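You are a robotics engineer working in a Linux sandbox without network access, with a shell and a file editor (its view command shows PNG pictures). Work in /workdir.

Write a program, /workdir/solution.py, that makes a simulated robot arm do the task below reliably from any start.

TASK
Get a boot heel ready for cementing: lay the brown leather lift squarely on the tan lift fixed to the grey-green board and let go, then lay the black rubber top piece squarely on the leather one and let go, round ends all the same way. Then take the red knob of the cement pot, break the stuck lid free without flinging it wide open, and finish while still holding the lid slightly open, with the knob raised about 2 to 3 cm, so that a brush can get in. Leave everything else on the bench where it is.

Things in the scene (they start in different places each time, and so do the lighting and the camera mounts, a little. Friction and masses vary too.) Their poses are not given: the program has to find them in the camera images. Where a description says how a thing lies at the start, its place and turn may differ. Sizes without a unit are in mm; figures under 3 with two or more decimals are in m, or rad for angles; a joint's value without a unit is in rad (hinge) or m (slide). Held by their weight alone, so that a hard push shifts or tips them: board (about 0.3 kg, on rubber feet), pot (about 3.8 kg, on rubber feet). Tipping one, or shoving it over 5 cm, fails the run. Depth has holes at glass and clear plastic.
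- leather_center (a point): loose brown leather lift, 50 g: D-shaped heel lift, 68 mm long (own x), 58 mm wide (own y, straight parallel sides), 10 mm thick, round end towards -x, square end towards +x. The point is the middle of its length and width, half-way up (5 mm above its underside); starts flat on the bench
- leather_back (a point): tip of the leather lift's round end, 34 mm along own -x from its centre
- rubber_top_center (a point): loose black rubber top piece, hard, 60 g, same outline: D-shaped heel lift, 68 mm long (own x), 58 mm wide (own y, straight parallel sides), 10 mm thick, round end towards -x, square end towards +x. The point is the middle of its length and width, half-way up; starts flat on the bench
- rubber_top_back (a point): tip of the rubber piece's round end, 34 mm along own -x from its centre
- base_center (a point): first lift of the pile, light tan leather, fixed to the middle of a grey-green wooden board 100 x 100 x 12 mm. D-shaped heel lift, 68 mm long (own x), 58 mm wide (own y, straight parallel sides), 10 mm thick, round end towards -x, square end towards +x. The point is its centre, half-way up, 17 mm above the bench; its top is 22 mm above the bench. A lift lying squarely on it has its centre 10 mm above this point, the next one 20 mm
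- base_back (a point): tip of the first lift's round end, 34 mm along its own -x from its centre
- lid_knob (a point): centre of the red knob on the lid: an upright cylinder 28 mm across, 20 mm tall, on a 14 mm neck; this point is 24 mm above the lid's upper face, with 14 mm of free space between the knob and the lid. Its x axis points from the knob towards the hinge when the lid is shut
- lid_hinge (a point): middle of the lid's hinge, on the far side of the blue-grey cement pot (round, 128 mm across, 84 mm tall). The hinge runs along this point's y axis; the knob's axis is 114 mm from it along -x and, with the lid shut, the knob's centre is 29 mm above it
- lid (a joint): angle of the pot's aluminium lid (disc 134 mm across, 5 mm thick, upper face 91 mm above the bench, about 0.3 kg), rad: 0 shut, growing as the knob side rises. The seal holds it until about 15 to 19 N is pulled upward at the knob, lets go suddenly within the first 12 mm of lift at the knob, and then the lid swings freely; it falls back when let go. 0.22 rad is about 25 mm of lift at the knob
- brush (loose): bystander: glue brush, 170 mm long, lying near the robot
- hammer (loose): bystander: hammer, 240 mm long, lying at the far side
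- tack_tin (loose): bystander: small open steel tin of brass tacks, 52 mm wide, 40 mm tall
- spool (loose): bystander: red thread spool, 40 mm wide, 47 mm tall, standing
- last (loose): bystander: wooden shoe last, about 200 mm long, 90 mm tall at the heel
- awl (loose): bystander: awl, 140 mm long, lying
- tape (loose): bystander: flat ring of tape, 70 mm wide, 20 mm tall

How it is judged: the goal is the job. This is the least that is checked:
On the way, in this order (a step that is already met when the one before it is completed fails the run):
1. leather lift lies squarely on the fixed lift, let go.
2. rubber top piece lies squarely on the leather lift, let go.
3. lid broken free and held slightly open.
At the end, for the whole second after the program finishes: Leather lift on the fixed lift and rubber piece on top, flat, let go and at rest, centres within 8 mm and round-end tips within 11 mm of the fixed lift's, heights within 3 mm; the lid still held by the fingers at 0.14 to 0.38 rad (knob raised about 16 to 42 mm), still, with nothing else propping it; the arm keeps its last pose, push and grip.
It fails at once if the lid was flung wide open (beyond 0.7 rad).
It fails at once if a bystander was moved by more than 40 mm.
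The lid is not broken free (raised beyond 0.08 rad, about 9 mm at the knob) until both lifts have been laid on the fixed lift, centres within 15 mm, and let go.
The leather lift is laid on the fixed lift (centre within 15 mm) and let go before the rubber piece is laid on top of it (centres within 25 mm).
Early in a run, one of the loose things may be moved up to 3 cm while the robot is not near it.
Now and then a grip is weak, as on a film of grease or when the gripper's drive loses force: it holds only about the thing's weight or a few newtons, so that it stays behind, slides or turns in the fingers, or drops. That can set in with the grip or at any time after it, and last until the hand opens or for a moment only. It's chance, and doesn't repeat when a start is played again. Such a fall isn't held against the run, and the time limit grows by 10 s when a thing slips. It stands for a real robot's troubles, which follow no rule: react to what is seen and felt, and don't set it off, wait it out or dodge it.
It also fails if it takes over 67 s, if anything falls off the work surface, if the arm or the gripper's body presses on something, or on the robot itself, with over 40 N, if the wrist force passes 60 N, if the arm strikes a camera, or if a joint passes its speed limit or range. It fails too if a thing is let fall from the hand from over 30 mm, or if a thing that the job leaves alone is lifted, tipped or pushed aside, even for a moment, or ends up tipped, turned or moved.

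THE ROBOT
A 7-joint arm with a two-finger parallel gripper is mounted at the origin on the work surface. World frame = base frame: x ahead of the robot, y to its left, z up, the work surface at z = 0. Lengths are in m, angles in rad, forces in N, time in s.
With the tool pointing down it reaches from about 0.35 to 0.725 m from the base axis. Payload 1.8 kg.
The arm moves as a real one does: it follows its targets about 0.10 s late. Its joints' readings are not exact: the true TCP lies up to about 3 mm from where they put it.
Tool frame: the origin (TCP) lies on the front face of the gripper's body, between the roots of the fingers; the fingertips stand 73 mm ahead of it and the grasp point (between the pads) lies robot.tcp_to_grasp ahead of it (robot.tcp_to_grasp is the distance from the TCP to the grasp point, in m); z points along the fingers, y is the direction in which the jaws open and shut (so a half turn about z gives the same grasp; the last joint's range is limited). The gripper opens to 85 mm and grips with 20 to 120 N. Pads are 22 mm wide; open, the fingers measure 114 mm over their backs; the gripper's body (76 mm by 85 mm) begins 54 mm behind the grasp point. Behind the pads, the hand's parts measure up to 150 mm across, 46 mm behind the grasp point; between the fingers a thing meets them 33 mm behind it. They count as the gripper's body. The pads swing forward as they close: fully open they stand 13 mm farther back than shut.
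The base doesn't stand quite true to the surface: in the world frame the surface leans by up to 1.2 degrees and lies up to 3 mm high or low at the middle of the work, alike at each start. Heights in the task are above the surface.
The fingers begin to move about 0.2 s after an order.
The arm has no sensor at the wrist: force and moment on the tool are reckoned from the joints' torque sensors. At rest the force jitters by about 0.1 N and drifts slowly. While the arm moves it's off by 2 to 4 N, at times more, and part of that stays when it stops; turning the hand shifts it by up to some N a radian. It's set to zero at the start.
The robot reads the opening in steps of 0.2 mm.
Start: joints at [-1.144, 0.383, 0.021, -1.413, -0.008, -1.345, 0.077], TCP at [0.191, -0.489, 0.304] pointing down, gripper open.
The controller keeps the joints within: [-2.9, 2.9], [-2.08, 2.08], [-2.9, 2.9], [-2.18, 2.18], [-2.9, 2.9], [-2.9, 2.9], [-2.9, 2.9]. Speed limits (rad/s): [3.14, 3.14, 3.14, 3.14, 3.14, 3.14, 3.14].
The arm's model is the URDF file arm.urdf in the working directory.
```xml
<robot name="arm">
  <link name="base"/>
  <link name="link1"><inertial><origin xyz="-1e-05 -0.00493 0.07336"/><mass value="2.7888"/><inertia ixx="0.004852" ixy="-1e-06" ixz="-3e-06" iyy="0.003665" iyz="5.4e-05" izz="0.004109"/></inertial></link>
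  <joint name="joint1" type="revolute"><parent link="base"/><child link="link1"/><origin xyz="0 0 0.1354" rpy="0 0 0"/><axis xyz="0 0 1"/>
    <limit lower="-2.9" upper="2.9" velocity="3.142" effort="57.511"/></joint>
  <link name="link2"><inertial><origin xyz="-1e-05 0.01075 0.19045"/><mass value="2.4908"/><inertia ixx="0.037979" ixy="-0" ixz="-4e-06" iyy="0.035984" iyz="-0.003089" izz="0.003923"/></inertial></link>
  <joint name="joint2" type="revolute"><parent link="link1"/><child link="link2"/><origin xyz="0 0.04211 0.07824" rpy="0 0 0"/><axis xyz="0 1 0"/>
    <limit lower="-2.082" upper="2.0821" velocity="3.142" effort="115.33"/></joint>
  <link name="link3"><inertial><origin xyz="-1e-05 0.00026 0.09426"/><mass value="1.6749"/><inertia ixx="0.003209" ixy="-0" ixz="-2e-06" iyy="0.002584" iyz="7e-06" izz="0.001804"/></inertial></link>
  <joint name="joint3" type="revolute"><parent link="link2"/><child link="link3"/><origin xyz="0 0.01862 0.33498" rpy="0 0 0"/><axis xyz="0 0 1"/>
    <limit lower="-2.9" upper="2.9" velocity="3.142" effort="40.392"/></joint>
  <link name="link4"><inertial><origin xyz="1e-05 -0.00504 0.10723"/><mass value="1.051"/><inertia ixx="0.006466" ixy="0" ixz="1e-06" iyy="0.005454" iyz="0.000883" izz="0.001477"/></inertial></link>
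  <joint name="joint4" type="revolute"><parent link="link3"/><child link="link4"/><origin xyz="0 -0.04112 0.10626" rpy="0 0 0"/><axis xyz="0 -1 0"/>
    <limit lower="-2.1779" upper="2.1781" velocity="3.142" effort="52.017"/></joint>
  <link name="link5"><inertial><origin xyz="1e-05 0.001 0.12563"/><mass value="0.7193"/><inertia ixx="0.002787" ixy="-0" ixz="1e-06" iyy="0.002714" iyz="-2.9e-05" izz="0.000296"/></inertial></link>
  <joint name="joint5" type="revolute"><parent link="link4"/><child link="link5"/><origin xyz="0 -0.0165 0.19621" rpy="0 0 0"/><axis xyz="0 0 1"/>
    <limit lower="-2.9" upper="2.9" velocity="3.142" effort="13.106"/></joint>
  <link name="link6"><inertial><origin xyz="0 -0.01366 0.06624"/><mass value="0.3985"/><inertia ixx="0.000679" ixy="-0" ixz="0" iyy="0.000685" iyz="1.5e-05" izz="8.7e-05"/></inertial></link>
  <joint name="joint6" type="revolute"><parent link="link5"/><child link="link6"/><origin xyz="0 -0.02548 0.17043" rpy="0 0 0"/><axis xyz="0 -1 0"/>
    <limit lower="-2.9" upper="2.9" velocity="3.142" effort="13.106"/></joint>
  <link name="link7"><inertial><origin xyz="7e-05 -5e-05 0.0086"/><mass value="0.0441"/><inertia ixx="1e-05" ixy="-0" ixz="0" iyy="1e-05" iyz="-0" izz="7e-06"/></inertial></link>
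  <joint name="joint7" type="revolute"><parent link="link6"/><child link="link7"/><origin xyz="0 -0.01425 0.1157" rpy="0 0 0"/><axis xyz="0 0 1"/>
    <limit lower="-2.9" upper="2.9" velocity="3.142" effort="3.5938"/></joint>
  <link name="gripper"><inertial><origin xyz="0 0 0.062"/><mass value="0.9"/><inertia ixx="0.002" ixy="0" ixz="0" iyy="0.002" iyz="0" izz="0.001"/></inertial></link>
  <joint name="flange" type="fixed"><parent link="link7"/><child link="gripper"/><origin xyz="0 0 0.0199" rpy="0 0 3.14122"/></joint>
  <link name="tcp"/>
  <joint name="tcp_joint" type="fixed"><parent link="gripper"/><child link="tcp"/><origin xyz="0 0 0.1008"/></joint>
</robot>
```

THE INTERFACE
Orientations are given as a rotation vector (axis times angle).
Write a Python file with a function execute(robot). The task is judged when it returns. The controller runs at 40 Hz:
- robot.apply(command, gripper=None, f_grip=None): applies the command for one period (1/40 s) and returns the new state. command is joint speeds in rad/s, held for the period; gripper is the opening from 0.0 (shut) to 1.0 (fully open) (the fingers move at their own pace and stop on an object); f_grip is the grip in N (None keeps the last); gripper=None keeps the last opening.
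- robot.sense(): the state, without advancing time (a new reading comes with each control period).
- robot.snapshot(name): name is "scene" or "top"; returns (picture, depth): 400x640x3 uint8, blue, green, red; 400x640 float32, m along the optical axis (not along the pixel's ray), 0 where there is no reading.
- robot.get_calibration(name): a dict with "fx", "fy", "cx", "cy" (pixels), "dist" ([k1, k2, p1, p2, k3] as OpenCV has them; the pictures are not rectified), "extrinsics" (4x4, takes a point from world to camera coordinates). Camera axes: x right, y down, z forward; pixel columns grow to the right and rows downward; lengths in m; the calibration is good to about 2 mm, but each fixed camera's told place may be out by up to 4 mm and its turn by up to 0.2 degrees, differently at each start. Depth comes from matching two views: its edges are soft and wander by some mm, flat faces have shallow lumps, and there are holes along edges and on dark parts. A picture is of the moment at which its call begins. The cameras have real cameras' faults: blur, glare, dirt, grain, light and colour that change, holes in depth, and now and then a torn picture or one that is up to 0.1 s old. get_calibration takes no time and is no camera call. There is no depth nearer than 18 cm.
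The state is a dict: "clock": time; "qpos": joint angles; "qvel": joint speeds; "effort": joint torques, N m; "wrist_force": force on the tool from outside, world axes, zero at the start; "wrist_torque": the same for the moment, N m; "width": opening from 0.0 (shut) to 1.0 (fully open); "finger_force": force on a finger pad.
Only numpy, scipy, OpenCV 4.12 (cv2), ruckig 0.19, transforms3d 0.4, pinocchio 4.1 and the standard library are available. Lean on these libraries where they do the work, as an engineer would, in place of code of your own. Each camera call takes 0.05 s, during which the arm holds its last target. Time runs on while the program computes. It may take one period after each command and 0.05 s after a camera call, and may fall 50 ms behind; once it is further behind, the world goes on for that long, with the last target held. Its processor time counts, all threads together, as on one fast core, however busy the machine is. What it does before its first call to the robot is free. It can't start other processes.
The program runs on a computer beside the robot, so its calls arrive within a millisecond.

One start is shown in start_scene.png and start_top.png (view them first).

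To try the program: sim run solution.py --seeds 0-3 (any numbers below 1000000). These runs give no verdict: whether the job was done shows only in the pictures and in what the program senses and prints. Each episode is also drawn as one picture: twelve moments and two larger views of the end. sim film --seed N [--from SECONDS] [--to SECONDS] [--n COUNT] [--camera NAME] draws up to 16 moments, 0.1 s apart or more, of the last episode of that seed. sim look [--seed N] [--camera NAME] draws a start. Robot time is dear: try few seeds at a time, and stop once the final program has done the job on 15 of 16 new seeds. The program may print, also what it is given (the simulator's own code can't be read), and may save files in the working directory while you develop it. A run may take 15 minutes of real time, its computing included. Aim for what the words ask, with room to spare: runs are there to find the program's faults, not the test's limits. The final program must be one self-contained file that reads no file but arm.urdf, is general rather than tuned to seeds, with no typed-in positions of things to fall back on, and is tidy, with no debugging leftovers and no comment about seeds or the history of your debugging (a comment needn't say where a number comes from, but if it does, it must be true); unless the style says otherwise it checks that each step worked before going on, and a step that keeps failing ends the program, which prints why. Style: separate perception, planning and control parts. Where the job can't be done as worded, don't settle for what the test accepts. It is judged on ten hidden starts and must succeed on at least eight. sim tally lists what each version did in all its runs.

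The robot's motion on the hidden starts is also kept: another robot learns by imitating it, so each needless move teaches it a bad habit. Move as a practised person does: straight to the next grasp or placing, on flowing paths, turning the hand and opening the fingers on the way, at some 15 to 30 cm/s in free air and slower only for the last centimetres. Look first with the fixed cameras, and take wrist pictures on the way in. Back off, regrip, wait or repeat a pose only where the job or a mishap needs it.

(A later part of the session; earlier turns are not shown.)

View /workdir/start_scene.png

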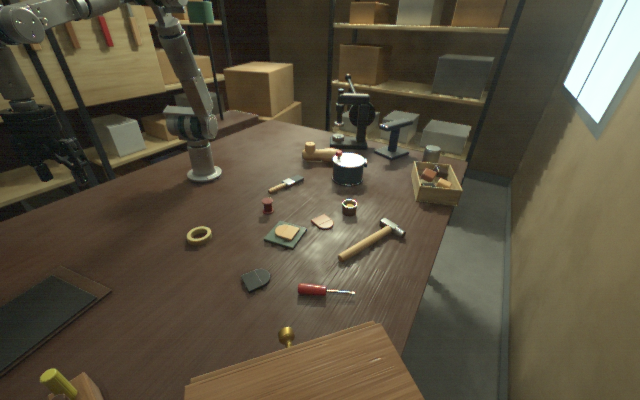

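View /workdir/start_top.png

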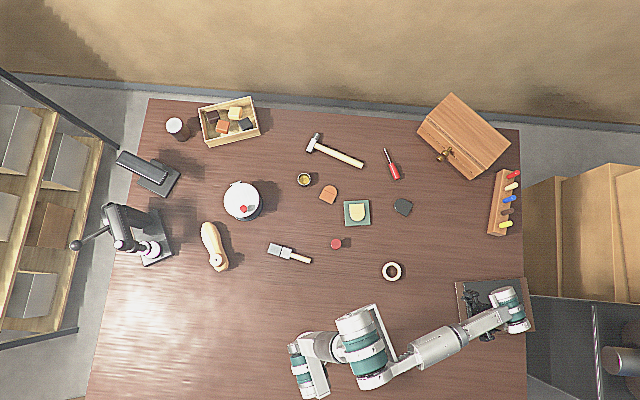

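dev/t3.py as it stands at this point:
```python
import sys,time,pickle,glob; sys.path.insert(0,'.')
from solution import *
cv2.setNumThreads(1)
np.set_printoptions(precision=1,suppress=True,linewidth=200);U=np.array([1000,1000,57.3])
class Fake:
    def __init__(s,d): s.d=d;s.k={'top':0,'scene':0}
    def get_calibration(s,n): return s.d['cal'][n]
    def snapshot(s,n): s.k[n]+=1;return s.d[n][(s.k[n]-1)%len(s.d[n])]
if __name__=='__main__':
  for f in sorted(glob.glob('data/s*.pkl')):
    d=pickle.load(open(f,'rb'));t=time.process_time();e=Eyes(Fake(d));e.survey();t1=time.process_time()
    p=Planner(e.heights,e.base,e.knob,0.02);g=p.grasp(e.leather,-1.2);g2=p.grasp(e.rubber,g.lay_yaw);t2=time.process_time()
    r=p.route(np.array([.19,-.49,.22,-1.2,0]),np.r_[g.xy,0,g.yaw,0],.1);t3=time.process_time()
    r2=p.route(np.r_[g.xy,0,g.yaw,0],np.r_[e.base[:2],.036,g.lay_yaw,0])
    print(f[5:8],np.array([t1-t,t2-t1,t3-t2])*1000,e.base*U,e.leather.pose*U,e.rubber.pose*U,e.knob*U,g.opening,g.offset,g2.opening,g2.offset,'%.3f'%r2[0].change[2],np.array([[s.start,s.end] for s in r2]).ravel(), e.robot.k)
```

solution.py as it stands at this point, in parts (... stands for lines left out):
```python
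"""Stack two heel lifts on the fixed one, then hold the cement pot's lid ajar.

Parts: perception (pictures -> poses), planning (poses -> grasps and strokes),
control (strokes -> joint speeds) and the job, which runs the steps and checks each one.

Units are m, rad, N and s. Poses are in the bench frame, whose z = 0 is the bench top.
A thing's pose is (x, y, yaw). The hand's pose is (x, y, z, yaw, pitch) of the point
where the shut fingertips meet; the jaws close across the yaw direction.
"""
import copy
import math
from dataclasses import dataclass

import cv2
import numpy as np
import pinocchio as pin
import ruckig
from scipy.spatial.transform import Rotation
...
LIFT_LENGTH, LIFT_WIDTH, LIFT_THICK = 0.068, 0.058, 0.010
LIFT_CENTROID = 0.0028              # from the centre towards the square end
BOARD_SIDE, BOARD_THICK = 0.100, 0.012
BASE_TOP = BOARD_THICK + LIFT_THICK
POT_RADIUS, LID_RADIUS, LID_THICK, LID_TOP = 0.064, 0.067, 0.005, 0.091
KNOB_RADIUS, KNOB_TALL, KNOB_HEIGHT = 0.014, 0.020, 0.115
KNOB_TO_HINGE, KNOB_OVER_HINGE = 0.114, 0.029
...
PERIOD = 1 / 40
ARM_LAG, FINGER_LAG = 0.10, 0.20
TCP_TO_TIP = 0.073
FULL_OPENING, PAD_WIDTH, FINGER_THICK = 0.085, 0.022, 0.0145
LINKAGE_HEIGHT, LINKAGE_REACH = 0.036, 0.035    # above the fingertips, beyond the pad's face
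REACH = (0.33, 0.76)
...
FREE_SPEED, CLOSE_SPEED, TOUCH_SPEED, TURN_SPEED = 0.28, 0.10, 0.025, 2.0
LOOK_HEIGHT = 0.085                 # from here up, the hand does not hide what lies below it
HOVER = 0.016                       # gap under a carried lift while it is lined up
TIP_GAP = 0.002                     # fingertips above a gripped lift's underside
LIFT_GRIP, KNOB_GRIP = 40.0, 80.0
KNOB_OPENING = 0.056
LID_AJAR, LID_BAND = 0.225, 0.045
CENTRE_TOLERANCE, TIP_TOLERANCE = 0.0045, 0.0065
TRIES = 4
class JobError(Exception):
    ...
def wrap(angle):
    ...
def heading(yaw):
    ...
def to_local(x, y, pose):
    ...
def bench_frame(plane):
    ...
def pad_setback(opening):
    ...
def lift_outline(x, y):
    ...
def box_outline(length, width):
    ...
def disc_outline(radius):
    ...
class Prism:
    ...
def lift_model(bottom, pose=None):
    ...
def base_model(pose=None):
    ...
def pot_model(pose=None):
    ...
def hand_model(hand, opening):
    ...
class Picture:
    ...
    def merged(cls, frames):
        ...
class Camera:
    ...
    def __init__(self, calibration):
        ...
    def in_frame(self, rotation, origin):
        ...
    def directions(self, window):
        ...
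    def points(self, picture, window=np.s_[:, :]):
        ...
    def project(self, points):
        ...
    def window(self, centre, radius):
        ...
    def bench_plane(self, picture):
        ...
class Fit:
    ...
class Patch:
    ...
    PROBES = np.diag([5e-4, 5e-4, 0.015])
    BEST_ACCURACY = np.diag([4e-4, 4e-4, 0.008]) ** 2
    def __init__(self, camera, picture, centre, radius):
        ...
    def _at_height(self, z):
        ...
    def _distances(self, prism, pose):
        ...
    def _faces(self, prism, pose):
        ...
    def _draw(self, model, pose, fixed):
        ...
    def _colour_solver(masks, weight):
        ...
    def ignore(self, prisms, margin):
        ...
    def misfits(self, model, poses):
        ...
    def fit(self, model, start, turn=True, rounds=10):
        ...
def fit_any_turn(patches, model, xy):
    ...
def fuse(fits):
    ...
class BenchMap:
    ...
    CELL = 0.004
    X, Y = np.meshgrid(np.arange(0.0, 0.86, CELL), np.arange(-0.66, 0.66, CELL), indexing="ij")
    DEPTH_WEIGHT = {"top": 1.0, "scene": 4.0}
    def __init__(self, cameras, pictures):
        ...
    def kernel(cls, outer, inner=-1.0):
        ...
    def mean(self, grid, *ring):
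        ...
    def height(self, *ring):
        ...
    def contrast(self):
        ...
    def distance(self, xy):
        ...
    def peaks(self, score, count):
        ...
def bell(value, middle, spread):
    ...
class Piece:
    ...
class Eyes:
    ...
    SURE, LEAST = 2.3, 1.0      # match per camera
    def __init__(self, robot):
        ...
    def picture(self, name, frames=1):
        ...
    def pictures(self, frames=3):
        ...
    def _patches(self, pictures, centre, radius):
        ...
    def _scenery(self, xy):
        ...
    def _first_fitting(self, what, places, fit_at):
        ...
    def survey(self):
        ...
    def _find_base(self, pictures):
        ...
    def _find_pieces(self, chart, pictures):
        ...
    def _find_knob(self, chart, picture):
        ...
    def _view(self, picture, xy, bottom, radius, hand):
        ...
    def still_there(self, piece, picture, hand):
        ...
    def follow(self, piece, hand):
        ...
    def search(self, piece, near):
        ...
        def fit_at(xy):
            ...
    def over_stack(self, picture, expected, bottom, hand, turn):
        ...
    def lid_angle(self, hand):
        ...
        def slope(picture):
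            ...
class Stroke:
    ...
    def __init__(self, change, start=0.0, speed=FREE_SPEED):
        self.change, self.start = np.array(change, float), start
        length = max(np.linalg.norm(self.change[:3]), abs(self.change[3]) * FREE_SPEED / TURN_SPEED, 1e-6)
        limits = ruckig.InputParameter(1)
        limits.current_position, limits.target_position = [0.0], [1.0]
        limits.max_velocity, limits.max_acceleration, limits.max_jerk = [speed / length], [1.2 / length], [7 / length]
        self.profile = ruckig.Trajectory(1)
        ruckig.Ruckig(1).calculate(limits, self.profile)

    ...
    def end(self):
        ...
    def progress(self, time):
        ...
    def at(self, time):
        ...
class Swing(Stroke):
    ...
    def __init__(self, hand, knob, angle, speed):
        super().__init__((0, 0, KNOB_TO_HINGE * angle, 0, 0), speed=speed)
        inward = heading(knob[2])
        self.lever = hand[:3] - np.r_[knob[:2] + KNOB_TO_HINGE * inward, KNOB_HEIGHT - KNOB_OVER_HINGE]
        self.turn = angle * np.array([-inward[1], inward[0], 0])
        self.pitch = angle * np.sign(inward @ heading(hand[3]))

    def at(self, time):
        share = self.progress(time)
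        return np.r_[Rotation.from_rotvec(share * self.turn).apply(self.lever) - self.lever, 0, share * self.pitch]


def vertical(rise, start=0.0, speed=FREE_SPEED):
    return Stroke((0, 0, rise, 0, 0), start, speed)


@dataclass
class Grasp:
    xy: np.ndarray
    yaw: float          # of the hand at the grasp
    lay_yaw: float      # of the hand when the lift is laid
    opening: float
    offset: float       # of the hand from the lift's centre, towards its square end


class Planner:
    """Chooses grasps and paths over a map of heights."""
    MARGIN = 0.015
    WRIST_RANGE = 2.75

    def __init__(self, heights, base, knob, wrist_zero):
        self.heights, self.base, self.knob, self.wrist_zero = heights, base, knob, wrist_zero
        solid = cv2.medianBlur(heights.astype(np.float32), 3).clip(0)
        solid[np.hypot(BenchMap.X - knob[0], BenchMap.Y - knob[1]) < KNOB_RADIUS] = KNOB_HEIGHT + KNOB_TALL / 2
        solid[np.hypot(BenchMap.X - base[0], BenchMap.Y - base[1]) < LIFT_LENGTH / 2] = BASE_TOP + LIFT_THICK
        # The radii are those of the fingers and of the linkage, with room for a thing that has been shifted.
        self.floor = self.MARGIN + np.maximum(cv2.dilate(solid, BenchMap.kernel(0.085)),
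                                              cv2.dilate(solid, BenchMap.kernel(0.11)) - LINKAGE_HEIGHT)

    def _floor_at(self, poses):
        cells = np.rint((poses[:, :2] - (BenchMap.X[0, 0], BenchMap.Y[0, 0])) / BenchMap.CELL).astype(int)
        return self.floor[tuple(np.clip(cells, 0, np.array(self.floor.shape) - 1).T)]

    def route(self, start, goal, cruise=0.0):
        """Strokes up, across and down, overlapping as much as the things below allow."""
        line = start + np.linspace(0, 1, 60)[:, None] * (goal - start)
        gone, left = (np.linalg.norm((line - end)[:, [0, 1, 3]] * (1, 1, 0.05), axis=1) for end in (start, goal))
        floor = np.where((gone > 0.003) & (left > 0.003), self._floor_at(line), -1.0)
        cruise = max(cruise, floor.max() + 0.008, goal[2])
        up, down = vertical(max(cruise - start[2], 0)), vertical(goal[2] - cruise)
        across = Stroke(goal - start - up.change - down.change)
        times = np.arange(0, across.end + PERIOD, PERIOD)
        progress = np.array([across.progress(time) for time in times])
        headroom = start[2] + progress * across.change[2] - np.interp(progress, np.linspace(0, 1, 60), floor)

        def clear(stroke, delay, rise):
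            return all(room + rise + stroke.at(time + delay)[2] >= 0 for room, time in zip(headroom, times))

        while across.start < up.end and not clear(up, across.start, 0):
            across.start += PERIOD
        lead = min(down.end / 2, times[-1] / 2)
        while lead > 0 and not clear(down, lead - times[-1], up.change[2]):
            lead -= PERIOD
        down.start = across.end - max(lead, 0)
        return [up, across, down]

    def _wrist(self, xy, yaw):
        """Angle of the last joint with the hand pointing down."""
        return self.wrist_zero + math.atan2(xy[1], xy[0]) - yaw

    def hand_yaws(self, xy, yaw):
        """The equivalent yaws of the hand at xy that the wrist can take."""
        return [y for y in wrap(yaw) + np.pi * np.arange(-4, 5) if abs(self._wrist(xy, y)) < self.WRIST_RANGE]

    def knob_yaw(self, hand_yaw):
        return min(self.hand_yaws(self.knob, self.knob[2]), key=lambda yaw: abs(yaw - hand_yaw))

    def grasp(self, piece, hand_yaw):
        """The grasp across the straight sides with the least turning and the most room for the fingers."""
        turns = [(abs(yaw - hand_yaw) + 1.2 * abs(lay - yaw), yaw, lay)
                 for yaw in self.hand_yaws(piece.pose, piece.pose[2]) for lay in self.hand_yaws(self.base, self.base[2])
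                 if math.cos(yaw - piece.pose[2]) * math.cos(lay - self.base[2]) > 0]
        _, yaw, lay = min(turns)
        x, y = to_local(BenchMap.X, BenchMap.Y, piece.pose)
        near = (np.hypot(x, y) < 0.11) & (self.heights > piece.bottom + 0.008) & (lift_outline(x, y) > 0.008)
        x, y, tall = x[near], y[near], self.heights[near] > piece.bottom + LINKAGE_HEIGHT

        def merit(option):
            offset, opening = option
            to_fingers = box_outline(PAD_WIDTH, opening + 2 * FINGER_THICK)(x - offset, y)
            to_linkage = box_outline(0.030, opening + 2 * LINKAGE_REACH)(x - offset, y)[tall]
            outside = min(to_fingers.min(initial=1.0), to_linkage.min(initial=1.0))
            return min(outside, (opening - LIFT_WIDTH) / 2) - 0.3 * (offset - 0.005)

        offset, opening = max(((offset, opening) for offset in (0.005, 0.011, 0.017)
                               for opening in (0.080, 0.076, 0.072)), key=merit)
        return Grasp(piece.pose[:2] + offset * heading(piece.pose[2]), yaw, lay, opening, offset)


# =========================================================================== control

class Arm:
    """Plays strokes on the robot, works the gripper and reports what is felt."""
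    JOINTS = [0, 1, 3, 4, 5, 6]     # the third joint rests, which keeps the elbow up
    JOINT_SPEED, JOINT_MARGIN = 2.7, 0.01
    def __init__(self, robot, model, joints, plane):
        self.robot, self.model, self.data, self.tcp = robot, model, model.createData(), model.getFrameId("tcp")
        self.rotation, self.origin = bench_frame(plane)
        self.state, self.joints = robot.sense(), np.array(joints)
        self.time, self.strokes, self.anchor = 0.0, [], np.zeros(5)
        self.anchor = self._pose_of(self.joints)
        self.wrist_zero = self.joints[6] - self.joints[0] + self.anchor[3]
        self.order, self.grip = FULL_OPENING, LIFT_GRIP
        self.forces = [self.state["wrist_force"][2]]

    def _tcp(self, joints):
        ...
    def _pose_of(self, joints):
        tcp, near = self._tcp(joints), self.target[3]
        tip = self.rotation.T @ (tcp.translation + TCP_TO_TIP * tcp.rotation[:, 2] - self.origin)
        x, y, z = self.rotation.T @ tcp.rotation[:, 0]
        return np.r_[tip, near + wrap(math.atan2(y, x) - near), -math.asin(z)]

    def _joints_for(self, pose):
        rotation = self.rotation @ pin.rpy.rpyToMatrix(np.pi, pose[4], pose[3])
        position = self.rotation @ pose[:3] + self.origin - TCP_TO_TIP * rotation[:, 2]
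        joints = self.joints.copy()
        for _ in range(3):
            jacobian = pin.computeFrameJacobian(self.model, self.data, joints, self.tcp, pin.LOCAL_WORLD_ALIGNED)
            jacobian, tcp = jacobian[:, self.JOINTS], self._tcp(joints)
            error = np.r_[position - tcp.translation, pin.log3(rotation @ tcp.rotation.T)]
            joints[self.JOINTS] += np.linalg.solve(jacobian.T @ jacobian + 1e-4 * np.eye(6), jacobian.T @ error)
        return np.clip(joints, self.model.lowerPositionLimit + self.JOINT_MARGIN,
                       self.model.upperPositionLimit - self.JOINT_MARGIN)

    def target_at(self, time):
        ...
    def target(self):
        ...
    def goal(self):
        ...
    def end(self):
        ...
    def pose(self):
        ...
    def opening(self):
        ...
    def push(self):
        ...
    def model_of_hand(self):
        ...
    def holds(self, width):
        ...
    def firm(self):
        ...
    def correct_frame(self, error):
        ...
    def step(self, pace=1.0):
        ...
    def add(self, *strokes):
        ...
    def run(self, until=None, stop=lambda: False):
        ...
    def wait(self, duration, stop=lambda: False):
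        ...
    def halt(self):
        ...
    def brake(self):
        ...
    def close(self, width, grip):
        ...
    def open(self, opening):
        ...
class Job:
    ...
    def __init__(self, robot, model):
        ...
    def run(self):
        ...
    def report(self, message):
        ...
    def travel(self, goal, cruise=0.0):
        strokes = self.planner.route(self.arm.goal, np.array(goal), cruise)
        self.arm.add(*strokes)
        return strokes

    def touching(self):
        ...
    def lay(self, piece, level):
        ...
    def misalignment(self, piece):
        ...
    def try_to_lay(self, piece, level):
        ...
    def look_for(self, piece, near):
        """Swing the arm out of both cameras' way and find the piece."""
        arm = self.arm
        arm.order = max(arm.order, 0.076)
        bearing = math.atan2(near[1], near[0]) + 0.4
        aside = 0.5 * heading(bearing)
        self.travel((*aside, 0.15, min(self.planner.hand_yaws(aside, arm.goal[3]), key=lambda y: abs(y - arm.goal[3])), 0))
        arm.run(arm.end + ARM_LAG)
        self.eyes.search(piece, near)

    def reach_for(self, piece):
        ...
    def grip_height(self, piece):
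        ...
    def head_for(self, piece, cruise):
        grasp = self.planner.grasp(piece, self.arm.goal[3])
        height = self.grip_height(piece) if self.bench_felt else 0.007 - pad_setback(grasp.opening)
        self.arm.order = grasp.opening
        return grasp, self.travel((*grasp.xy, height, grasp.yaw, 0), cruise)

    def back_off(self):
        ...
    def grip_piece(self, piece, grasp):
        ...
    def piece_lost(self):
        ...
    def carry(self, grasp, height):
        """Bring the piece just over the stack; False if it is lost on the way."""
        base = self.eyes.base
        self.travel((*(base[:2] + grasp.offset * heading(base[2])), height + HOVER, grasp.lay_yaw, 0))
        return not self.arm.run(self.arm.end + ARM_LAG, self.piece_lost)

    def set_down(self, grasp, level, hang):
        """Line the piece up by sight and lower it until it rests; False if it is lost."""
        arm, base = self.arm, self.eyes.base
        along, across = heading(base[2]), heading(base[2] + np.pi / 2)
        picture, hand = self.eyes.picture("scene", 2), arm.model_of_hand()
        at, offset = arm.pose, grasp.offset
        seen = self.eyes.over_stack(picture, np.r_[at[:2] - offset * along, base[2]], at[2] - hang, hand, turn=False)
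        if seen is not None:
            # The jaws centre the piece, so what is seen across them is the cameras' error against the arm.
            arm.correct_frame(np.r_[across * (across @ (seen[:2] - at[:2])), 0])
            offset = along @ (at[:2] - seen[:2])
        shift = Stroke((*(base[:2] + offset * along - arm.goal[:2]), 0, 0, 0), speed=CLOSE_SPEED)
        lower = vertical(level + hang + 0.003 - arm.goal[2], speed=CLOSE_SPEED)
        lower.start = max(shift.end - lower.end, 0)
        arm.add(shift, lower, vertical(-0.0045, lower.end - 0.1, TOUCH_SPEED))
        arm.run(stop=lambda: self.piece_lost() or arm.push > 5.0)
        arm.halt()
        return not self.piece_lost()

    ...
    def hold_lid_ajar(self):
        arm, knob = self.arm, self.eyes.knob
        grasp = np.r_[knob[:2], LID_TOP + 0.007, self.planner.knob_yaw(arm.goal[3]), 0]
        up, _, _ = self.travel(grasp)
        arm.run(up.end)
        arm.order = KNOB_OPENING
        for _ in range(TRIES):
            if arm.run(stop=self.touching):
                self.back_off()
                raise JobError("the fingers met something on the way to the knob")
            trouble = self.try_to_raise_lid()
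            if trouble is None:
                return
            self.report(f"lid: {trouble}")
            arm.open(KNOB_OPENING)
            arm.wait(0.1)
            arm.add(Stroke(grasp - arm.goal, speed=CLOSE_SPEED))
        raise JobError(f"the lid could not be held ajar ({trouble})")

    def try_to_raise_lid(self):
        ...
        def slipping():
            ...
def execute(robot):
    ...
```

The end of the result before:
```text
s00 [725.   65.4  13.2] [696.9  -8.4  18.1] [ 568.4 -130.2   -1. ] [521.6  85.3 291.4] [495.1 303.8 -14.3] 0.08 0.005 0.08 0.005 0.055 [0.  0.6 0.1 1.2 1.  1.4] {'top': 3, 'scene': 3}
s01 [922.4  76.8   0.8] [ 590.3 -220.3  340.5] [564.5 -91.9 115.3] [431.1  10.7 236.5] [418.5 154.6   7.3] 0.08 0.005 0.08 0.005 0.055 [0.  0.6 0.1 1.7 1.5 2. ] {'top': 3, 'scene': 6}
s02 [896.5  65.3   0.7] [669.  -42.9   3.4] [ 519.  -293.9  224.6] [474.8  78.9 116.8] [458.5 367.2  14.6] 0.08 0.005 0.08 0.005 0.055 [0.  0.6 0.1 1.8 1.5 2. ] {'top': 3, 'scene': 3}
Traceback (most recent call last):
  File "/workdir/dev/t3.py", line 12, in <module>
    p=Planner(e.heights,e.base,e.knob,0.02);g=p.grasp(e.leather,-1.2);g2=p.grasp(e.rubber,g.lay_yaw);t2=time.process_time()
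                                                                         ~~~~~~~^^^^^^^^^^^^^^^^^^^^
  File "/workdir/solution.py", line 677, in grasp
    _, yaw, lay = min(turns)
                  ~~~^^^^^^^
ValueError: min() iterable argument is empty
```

```bash
cd /workdir; cat > dev/t4.py <<'E'
import sys; sys.path.insert(0,'.')
from solution import *
np.set_printoptions(precision=2,suppress=True,linewidth=200)
q0=np.array([-1.144, 0.383, 0.021, -1.413, -0.008, -1.345, 0.077])
class R:
    def sense(s): return dict(qpos=q0,wrist_force=np.zeros(3))
for r in(.36,.42,.5,.6,.72):
  for z in (0,.1):
    a=Arm(R(),pin.buildModelFromUrdf('arm.urdf'),q0,[0,0,0]);g=np.array([r,0,z,0,0])
    for s in np.linspace(0,1,50): a.joints=a._joints_for(a.anchor+s*(g-a.anchor))
    o=[a.joints.copy()]
    for q3 in(.3,.6,.9):
        for s in np.linspace(a.joints[2],q3,20): a.joints[2]=s;a.joints=a._joints_for(g)
        o.append(a.joints.copy())
    print(r,z,round(a.wrist_zero,2),*o)
E
python3 dev/t4.py; python3 - <<'E'
import sys; sys.path[:0]=['.','dev']
from t3 import *
import cProfile,pstats
d=pickle.load(open('data/s00_944.pkl','rb'));Eyes(Fake(d)).survey()
p=cProfile.Profile();p.enable();Eyes(Fake(d)).survey();p.disable();pstats.Stats(p).sort_stats('cumtime').print_stats(22)
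E
```

```text
0.36 0 0.02 [ 0.08  0.38  0.02 -2.17 -0.02 -0.55  0.12] [-0.15  0.35  0.3  -2.17 -0.2  -0.55  0.3 ] [-0.4   0.34  0.6  -2.17 -0.36 -0.56  0.48] [-0.63  0.35  0.9  -2.17 -0.5  -0.6   0.66]
0.36 0.1 0.02 [ 0.08  0.18  0.02 -2.1  -0.   -0.86  0.11] [-0.16  0.14  0.3  -2.15 -0.05 -0.86  0.17] [-0.43  0.11  0.6  -2.17 -0.08 -0.86  0.22] [-0.69  0.09  0.9  -2.17 -0.1  -0.86  0.27]
0.42 0 0.02 [ 0.07  0.47  0.02 -2.04 -0.02 -0.63  0.1 ] [-0.15  0.44  0.3  -2.1  -0.22 -0.63  0.3 ] [-0.39  0.43  0.6  -2.16 -0.4  -0.66  0.49] [-0.62  0.47  0.9  -2.17 -0.57 -0.71  0.68]
0.42 0.1 0.02 [ 0.07  0.29  0.02 -1.94 -0.01 -0.91  0.1 ] [-0.16  0.26  0.3  -1.99 -0.1  -0.91  0.19] [-0.41  0.24  0.6  -2.04 -0.17 -0.91  0.28] [-0.65  0.24  0.9  -2.08 -0.24 -0.92  0.38]
0.5 0 0.02 [ 0.06  0.6   0.02 -1.8  -0.02 -0.75  0.09] [-0.15  0.56  0.3  -1.86 -0.23 -0.75  0.28] [-0.37  0.57  0.6  -1.92 -0.44 -0.79  0.48] [-0.59  0.61  0.9  -1.98 -0.64 -0.86  0.66]
0.5 0.1 0.02 [ 0.06  0.45  0.02 -1.71 -0.01 -0.99  0.08] [-0.15  0.41  0.3  -1.76 -0.14 -0.99  0.2 ] [-0.38  0.41  0.6  -1.81 -0.27 -1.    0.33] [-0.6   0.43  0.9  -1.86 -0.39 -1.04  0.46]
0.6 0 0.02 [ 0.05  0.76  0.02 -1.46 -0.02 -0.92  0.07] [-0.13  0.73  0.3  -1.52 -0.25 -0.93  0.25] [-0.32  0.74  0.6  -1.59 -0.48 -0.97  0.43] [-0.51  0.8   0.9  -1.64 -0.7  -1.06  0.6 ]
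0.6 0.1 0.02 [ 0.05  0.65  0.02 -1.36 -0.01 -1.13  0.07] [-0.13  0.61  0.3  -1.42 -0.19 -1.13  0.2 ] [-0.32  0.61  0.6  -1.48 -0.36 -1.16  0.34] [-0.5   0.65  0.9  -1.54 -0.53 -1.21  0.48]
0.72 0 0.02 [ 0.04  1.02  0.02 -0.92 -0.02 -1.2   0.06] [-0.08  0.99  0.3  -0.99 -0.27 -1.2   0.19] [-0.22  0.99  0.6  -1.06 -0.52 -1.24  0.32] [-0.36  1.03  0.9  -1.12 -0.77 -1.31  0.45]
0.72 0.1 0.02 [ 0.04  0.94  0.02 -0.8  -0.02 -1.4   0.06] [-0.07  0.91  0.3  -0.87 -0.24 -1.4   0.16] [-0.2   0.9   0.6  -0.93 -0.46 -1.42  0.28] [-0.33  0.93  0.9  -1.   -0.68 -1.48  0.39]
         74307 function calls in 0.268 seconds

   Ordered by: cumulative time
   List reduced from 227 to 22 due to restriction <22>

   ncalls  tottime  percall  cumtime  percall filename:lineno(function)
        1    0.000    0.000    0.260    0.260 /workdir/solution.py:427(survey)
        4    0.000    0.000    0.134    0.034 /workdir/solution.py:413(_first_fitting)
        3    0.000    0.000    0.110    0.037 /workdir/solution.py:292(fit_any_turn)
      442    0.012    0.000    0.091    0.000 /workdir/solution.py:236(_draw)
        1    0.000    0.000    0.091    0.091 /workdir/solution.py:440(_find_base)
        1    0.000    0.000    0.088    0.088 /workdir/solution.py:454(_find_pieces)
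       14    0.008    0.001    0.087    0.006 /workdir/solution.py:264(fit)
      551    0.003    0.000    0.066    0.000 /workdir/solution.py:230(_faces)
        2    0.000    0.000    0.062    0.031 /workdir/solution.py:460(<lambda>)
       34    0.004    0.000    0.053    0.002 /workdir/solution.py:256(misfits)
        1    0.000    0.000    0.052    0.052 /workdir/solution.py:446(<lambda>)
      551    0.005    0.000    0.051    0.000 /workdir/solution.py:224(_distances)
       18    0.000    0.000    0.048    0.003 /workdir/solution.py:340(mean)
        9    0.000    0.000    0.046    0.005 {built-in method builtins.sum}
       18    0.046    0.003    0.046    0.003 {filter2D}
        9    0.000    0.000    0.046    0.005 /workdir/solution.py:300(<genexpr>)
        2    0.017    0.009    0.045    0.022 /workdir/solution.py:318(__init__)
        1    0.001    0.001    0.040    0.040 /workdir/solution.py:468(_find_knob)
        6    0.025    0.004    0.029    0.005 /workdir/solution.py:163(points)
        7    0.001    0.000    0.026    0.004 /workdir/solution.py:344(height)
      252    0.003    0.000    0.020    0.000 /workdir/solution.py:246(_colour_solver)
```

```bash
cd /workdir; python3 - <<'E'
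s=open('solution.py').read()
def rep(a,b,n=1):
    global s
    assert s.count(a)>=1,a
    s=s.replace(a,b)
rep('''A thing's pose is (x, y, yaw). The hand's pose is (x, y, z, yaw, pitch) of the point
where the shut fingertips meet; the jaws close across the yaw direction.''','''A thing's pose is (x, y, yaw). The hand's pose is (x, y, z, yaw, pitch, swivel): the point
where the shut fingertips meet, the hand's turn (the jaws close across the yaw direction)
and the angle of the third joint, which swings the elbow aside.''')
rep("self.change, self.start = np.array(change, float), start","self.change, self.start = np.pad(np.array(change, float), (0, 6 - len(change))), start")
rep("length = max(np.linalg.norm(self.change[:3]), abs(self.change[3]) * FREE_SPEED / TURN_SPEED, 1e-6)","turn = abs(self.change[3]) + abs(self.change[5])\n        length = max(np.linalg.norm(self.change[:3]), turn * FREE_SPEED / TURN_SPEED, 1e-6)")
rep("(0, 0, KNOB_TO_HINGE * angle, 0, 0)","(0, 0, KNOB_TO_HINGE * angle)")
rep("- self.lever, 0, share * self.pitch]","- self.lever, 0, share * self.pitch, 0]")
rep("Stroke((0, 0, rise, 0, 0), start, speed)","Stroke((0, 0, rise), start, speed)")
rep("    WRIST_RANGE = 2.75\n","    WRIST_RANGE = 2.74\n    WRIST_PER_SWIVEL = 0.55     # turn of the last joint that a swivel of the elbow takes over\n")
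a=s.index("    def _wrist(");b=s.index("        x, y = to_local(BenchMap.X")
s=s[:a]+'''    def _wrist(self, xy, yaw):
        """Angle of the last joint with the hand pointing down and the elbow upright."""
        return self.wrist_zero + math.atan2(xy[1], xy[0]) - yaw

    def hand_pose(self, xy, z, yaw):
        """Pointing down, with the elbow swung aside only where the wrist's range runs out."""
        wrist = self._wrist(xy, yaw)
        beyond = wrist - np.clip(wrist, -self.WRIST_RANGE, self.WRIST_RANGE)
        return np.array([xy[0], xy[1], z, yaw, 0, -beyond / self.WRIST_PER_SWIVEL])

    def _yaws(self, xy, yaw):
        """The yaws at xy that give the same grasp, each with a cost for the swivel it needs."""
        price = 2 + 100 * max(0.48 - math.hypot(xy[0], xy[1]), 0)
        return [(y, price * abs(self.hand_pose(xy, 0, y)[5]))
                for y in wrap(yaw) + np.pi * np.arange(-4, 5) if abs(self._wrist(xy, y)) <= np.pi]

    def nearest_pose(self, xy, z, yaw, hand_yaw):
        _, yaw = min((abs(y - hand_yaw) + cost, y) for y, cost in self._yaws(xy, yaw))
        return self.hand_pose(xy, z, yaw)

    def grasp(self, piece, hand_yaw):
        """The grasp across the straight sides with the least turning and the most room for the fingers."""
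        _, yaw, lay = min((abs(yaw - hand_yaw) + 1.2 * abs(lay - yaw) + cost + lay_cost, yaw, lay)
                          for yaw, cost in self._yaws(piece.pose, piece.pose[2])
                          for lay, lay_cost in self._yaws(self.base, self.base[2])
                          if math.cos(yaw - piece.pose[2]) * math.cos(lay - self.base[2]) > 0)
'''+s[b:]
rep("    JOINTS = [0, 1, 3, 4, 5, 6]     # the third joint rests, which keeps the elbow up\n    JOINT_SPEED, JOINT_MARGIN = 2.7, 0.01","    SOLVED = [0, 1, 3, 4, 5, 6]     # the third joint is given by the pose\n    JOINT_SPEED, JOINT_MARGIN = 2.7, 0.02")
rep("self.JOINTS","self.SOLVED")
rep("np.zeros(5)","np.zeros(6)")
rep("-math.asin(z)]","-math.asin(z), joints[2]]")
rep("        joints = self.joints.copy()\n","        joints = self.joints.copy()\n        joints[2] = pose[5]\n")
rep("self.planner.route(self.arm.goal, np.array(goal), cruise)","self.planner.route(self.arm.goal, goal, cruise)")
rep('''        bearing = math.atan2(near[1], near[0]) + 0.4
        aside = 0.5 * heading(bearing)
        self.travel((*aside, 0.15, min(self.planner.hand_yaws(aside, arm.goal[3]), key=lambda y: abs(y - arm.goal[3])), 0))
''','''        aside = 0.5 * heading(math.atan2(near[1], near[0]) + 0.4)
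        self.travel(self.planner.nearest_pose(aside, 0.15, arm.goal[3], arm.goal[3]))
''')
rep("self.travel((*grasp.xy, height, grasp.yaw, 0), cruise)","self.travel(self.planner.hand_pose(grasp.xy, height, grasp.yaw), cruise)")
rep("self.travel((*(base[:2] + grasp.offset * heading(base[2])), height + HOVER, grasp.lay_yaw, 0))","self.travel(self.planner.hand_pose(base[:2] + grasp.offset * heading(base[2]), height + HOVER, grasp.lay_yaw))")
rep("Stroke((*(base[:2] + offset * along - arm.goal[:2]), 0, 0, 0), speed","Stroke(base[:2] + offset * along - arm.goal[:2], speed")
rep("np.r_[knob[:2], LID_TOP + 0.007, self.planner.knob_yaw(arm.goal[3]), 0]","self.planner.nearest_pose(knob, LID_TOP + 0.007, knob[2], arm.goal[3])")
open('solution.py','w').write(s)
t=open('dev/t3.py').read().replace("[.19,-.49,.22,-1.2,0]","[.19,-.49,.22,-1.2,0,0]").replace("g.yaw,0]","g.yaw,0,0]").replace("g.lay_yaw,0]","g.lay_yaw,0,0]")
open('dev/t3.py','w').write(t)
E
python3 dev/t3.py && cat solution.py dev/tail.py > dev/run.py && sim run dev/run.py --seeds 0-2
```

```text
s00 [823.6  65.6  12.9] [696.9  -8.4  18.1] [ 568.4 -130.2   -1. ] [521.6  85.3 291.4] [495.1 303.8 -14.3] 0.08 0.005 0.08 0.005 0.055 [0.  0.6 0.1 1.2 1.  1.4] {'top': 3, 'scene': 3}
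s01 [989.9  75.4  13.2] [ 590.3 -220.3  340.5] [564.5 -91.9 115.3] [431.1  10.7 236.5] [418.5 154.6   7.3] 0.08 0.005 0.08 0.005 0.055 [0.  0.6 0.1 1.7 1.5 2. ] {'top': 3, 'scene': 6}
s02 [957.1  75.6   1. ] [669.  -42.9   3.4] [ 519.  -293.9  224.6] [474.8  78.9 116.8] [458.5 367.2  14.6] 0.08 0.005 0.08 0.005 0.055 [0.  0.6 0.1 1.8 1.5 2. ] {'top': 3, 'scene': 3}
s03 [909.5  77.7  11.4] [489.  -27.2 343.2] [ 558.2 -162.6    8.4] [ 354.3 -246.4  154. ] [440.2 198.4  18.3] 0.08 0.005 0.08 0.005 0.055 [0.  0.6 0.1 1.1 0.9 1.3] {'top': 6, 'scene': 3}
s04 [887.6  64.8   0.8] [ 490.7 -278.9  351.4] [529.1 -14.7 239. ] [ 639.  -136.2   91.4] [501.7 239.8  14.3] 0.08 0.005 0.08 0.005 0.055 [0.  0.6 0.1 1.5 1.3 1.8] {'top': 3, 'scene': 3}
s05 [891.6  76.5   0.9] [464.3  69.6 343.2] [ 579.8 -137.   286.9] [ 450.2 -130.9  223.4] [458.3 312.3  32.2] 0.08 0.005 0.08 0.005 0.055 [0.  0.6 0.1 1.4 1.2 1.6] {'top': 6, 'scene': 3}
s06 [875.9  74.9   1. ] [ 535.9 -254.5  348.9] [535.8  -7.1 339.7] [455.2 -64.9 175.2] [507.8 170.7  14. ] 0.08 0.005 0.08 0.005 0.055 [0.  0.6 0.1 1.4 1.2 1.7] {'top': 3, 'scene': 3}
s07 [859.   65.5  12.6] [504.3   8.2  12. ] [ 377.6 -266.   186.1] [ 622.1 -131.8  341.9] [420.2 205.8 -16.2] 0.08 0.005 0.08 0.005 0.069 [0.  0.7 0.1 2.2 1.9 2.4] {'top': 3, 'scene': 3}
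s08 [971.5  86.1   0.9] [ 587.6 -156.9   -4.5] [453.2 -19.8 126.6] [611.2 -28.4 137.8] [492.7 245.2  16.8] 0.08 0.005 0.08 0.005 0.055 [0.  0.6 0.1 1.7 1.5 1.9] {'top': 6, 'scene': 3}
s08 [927.5  65.6   0.8] [ 457.6 -294.6   11.4] [ 524.8 -154.3  110.3] [560.1  -6.1   7.5] [461.4 247.   -3.5] 0.08 0.005 0.08 0.005 0.055 [0.  0.6 0.1 1.4 1.2 1.6] {'top': 6, 'scene': 3}
s10 [849.6  77.1   0.8] [502.1 -23.7 341.1] [ 455.4 -299.2  214.5] [ 593.1 -124.8   85.1] [432.9 166.7   0.1] 0.08 0.005 0.08 0.005 0.055 [0.  0.6 0.2 1.7 1.5 1.9] {'top': 6, 'scene': 3}
s11 [868.3  78.8   0.9] [ 482.1 -173.9  345.6] [621.4 -60.3  49. ] [475.8  45.9 303. ] [543.3 217.4   1.9] 0.08 0.005 0.08 0.005 0.055 [0.  0.6 0.2 1.3 1.  1.5] {'top': 6, 'scene': 3}
seed 0: ran (46.63 s, 2.65 s of it while the program computed)
  peaks (forces smoothed over 0.04 s; joint_speed as a share of its limit): {'wrist_N': 15.04, 'joint_speed': 0.74}
  printed:
      9.3 s  leather lift: needed a second look
      9.3 s  leather lift laid: centre 3.5 mm and tip 4.4 mm off
     17.1 s  rubber top piece: needed a second look
     23.6 s  rubber top piece: needed a second look
     30.0 s  rubber top piece: needed a second look
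     36.5 s  rubber top piece: needed a second look
     43.0 s  rubber top piece: needed a second look
    Stopped: the rubber top piece could not be laid squarely (needed a second look)
    saved r30907_11006
seed 1: ran (24.42 s, 0.38 s of it while the program computed)
  peaks (forces smoothed over 0.04 s; joint_speed as a share of its limit): {'wrist_N': 13.17, 'joint_speed': 0.73}
  printed:
      4.9 s  leather lift: slipped out of the fingers
      5.4 s  leather lift: not seen where it was
      9.7 s  leather lift laid: centre 0.2 mm and tip 2.0 mm off
     14.7 s  rubber top piece laid: centre 3.4 mm and tip 3.3 mm off
     19.2 s  lid: the knob slipped (lid at 0.17 rad)
     21.7 s  lid held ajar at 0.25 rad
    saved r97535_11002
seed 2: ran (42.67 s, 2.34 s of it while the program computed)
  peaks (forces smoothed over 0.04 s; joint_speed as a share of its limit): {'wrist_N': 36.9, 'joint_speed': 0.5}
  printed:
      8.3 s  leather lift: needed a second look
      8.3 s  leather lift laid: centre 3.2 mm and tip 3.4 mm off
     11.0 s  rubber top piece: not seen where it was
     17.9 s  rubber top piece: needed a second look
     23.9 s  rubber top piece: needed a second look
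     30.0 s  rubber top piece: needed a second look
     34.8 s  rubber top piece: not gripped
     39.1 s  rubber top piece: not gripped
    Stopped: the rubber top piece could not be laid squarely (not gripped)
    saved r17330_11003
seed 0 drawn, picture: /workdir/pics/film_16_0.png
seed 1 drawn, picture: /workdir/pics/film_16_1.png
seed 2 drawn, picture: /workdir/pics/film_16_2.png
3 run
```

```bash
cd /workdir; cat > dev/an.py <<'E'
import os; os.environ['OPENBLAS_NUM_THREADS']='1'
import sys,pickle,glob; sys.path[:0]=['.','dev']
from solution import *
np.set_printoptions(precision=1,suppress=True,linewidth=200);U=np.array([1000,1000,57.3])
class Replay:
    def __init__(s,key):
        s.d=pickle.load(open(key+'/log.pkl','rb'));s.shots=sum((pickle.load(open(f,'rb')) for f in sorted(glob.glob(key+'/s*.pkl'))),[]);s.i=0
    def get_calibration(s,n): return s.d['cal'][n]
    def snapshot(s,n):
        while s.shots[s.i][0]!=n: s.i+=1
        s.i+=1;return s.shots[s.i-1][2]
    def pic(s,end,n): return Picture.merged([x[2] for x in s.shots[end-n:end]])
def load(k):
    r=Replay(glob.glob('data/*'+k+'*')[0] if '/' not in k else k);e=Eyes(r);e.survey();return r,e
def outline(im,cam,pose,z,o,sc,col):
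    a=np.linspace(np.pi/2,1.5*np.pi,12);p=np.r_[np.c_[-.005+.029*np.cos(a),.029*np.sin(a)],[[.034,-.029],[.034,.029]]]
    c,s=np.cos(pose[2]),np.sin(pose[2]);p=p@np.array([[c,s],[-s,c]])+pose[:2]
    uv=(cam.project(np.c_[p,np.full(len(p),z)])-o+.5)*sc;cv2.polylines(im,[uv.astype(np.int32)],True,col,1,cv2.LINE_AA)
def crop(cam,pic,c,sc=6,h=22,w=26):
    o=cam.project(c)[0].astype(int)-[w,h];return cv2.resize(pic.colour[o[1]:o[1]+2*h,o[0]:o[0]+2*w].clip(0,255).astype(np.uint8),None,fx=sc,fy=sc,interpolation=cv2.INTER_NEAREST),o
def sheet(T,n=6):
    while len(T)%n:T.append(T[0]*0)
    cv2.imwrite('dev/a.png',np.vstack([np.hstack(T[i:i+n]) for i in range(0,len(T),n)]))
def rel(p,b): return np.r_[to_local(p[0],p[1],b),wrap(p[2]-b[2])]*U
if __name__=='__main__':
  T=[]
  for k in sys.argv[1:]:
    r,e=load(k);print(k,e.base*U);n=0
    for name,i,a,res in r.d['ev']:
        if name=='over_stack':
            (_,exp,bot,hand),kw,laid=a;pic=r.pic(i,1 if kw['turn'] else 2);cam=e.cameras['scene']
            print('  ',name,kw,'bottom %.1f'%(bot*1000),'exp',rel(exp,e.base),'got',None if res[0] is None else rel(res[0],e.base))
            im,o=crop(cam,pic,(*e.base[:2],.035))
            if res[0] is not None: outline(im,cam,res[0],bot+.01,o,6,(0,255,0))
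            n+=1
            if n<=6:T.append(im)
        elif name=='search': print('  ',name,res[1][0]['name'],rel(res[1][0]['pose'],e.base),'%.1f'%(res[1][0]['bottom']*1000))
    while len(T)%6:T.append(T[0]*0)
  sheet(T)
E
python3 dev/an.py 30907 97535_ 17330
```

View /workdir/dev/a.png

```text
30907 [ 590.3 -220.4  340.6]
   over_stack {'turn': False} bottom 39.3 exp [ 0.1 -2.6  0. ] got [ 8.7 -2.6  0. ]
   over_stack {'turn': True} bottom 22.0 exp [0. 0. 0.] got [-4.1 -4.3  6.8]
   search leather lift [ 0.3 -3.5  1.6] 22.3
   over_stack {'turn': False} bottom 48.9 exp [ 0.4 -2.4  0. ] got [13.3 -2.3  0. ]
   over_stack {'turn': True} bottom 32.0 exp [0. 0. 0.] got [-6.3 -6.6  4.1]
   search rubber top piece [-8.7 -4.5  2.8] 28.8
   over_stack {'turn': False} bottom 50.2 exp [ 0.6 -2.5  0. ] got [ 7.3 -4.8  0. ]
   over_stack {'turn': True} bottom 32.0 exp [0. 0. 0.] got [-5.7 -2.8  2. ]
   search rubber top piece [-6.4 -0.8  3. ] 27.8
   over_stack {'turn': False} bottom 47.1 exp [-0.4 -1.8  0. ] got [10.3 -2.1  0. ]
   over_stack {'turn': True} bottom 32.0 exp [0. 0. 0.] got [-8.2 -0.4 -4.7]
   search rubber top piece [-10.1  -0.7  -2.7] 29.4
   over_stack {'turn': False} bottom 50.1 exp [ 1.3 -2.7  0. ] got [ 8.9 -2.7  0. ]
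   over_stack {'turn': True} bottom 32.0 exp [0. 0. 0.] got [-7.3 -0.4 -0.9]
   search rubber top piece [-13.2  -0.4   0.8] 21.8
   over_stack {'turn': False} bottom 50.0 exp [ 1.7 -2.1  0. ] got [14.8 -0.7  0. ]
   over_stack {'turn': True} bottom 32.0 exp [0. 0. 0.] got [-7.2 -4.1  1.8]
   search rubber top piece [-11.7  -2.5   1.6] 25.5
97535_ [697.   -8.4  18.2]
   over_stack {'turn': False} bottom 39.4 exp [ 0.5 -1.3  0. ] got [-0.4 -0.   0. ]
   over_stack {'turn': True} bottom 22.0 exp [0. 0. 0.] got [ 0.1  0.2 -3.1]
   over_stack {'turn': False} bottom 48.3 exp [-0.6 -0.2  0. ] got [-4.7 -2.5  0. ]
   over_stack {'turn': True} bottom 32.0 exp [0. 0. 0.] got [1.6 3.  0.2]
17330 [489.  -27.2 343.2]
   over_stack {'turn': False} bottom 39.2 exp [ 1.1 -2.3  0. ] got [-0.9  0.1  0. ]
   over_stack {'turn': True} bottom 22.0 exp [0. 0. 0.] got [-12.1   5.2  -9.8]
   search leather lift [ 2.4 -2.1  0.6] 22.5
   over_stack {'turn': False} bottom 48.5 exp [ 0.9 -4.4  0. ] got [  8.4 -11.    0. ]
   over_stack {'turn': True} bottom 32.0 exp [0. 0. 0.] got [ 6.8  7.3 -0.9]
   search rubber top piece [ 0.4  6.7 -2.1] 32.5
   over_stack {'turn': False} bottom 49.1 exp [0.5 1.4 0. ] got [-4.1  7.6  0. ]
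   over_stack {'turn': True} bottom 32.0 exp [0. 0. 0.] got [-32.4   3.4 -15.7]
   search rubber top piece [ 5.7 -9.  -0.2] 30.7
   over_stack {'turn': False} bottom 49.7 exp [ 1.6 -5.5  0. ] got [-6.5  3.7  0. ]
   over_stack {'turn': True} bottom 32.0 exp [0. 0. 0.] got [-18.8   1.3   0.4]
   search rubber top piece [  7.9 -11.6  -0. ] 32.0
   search rubber top piece [  4.9 -64.7   0.8] 8.5
   search rubber top piece [  4.8 -65.5  -1.4] 9.7
```

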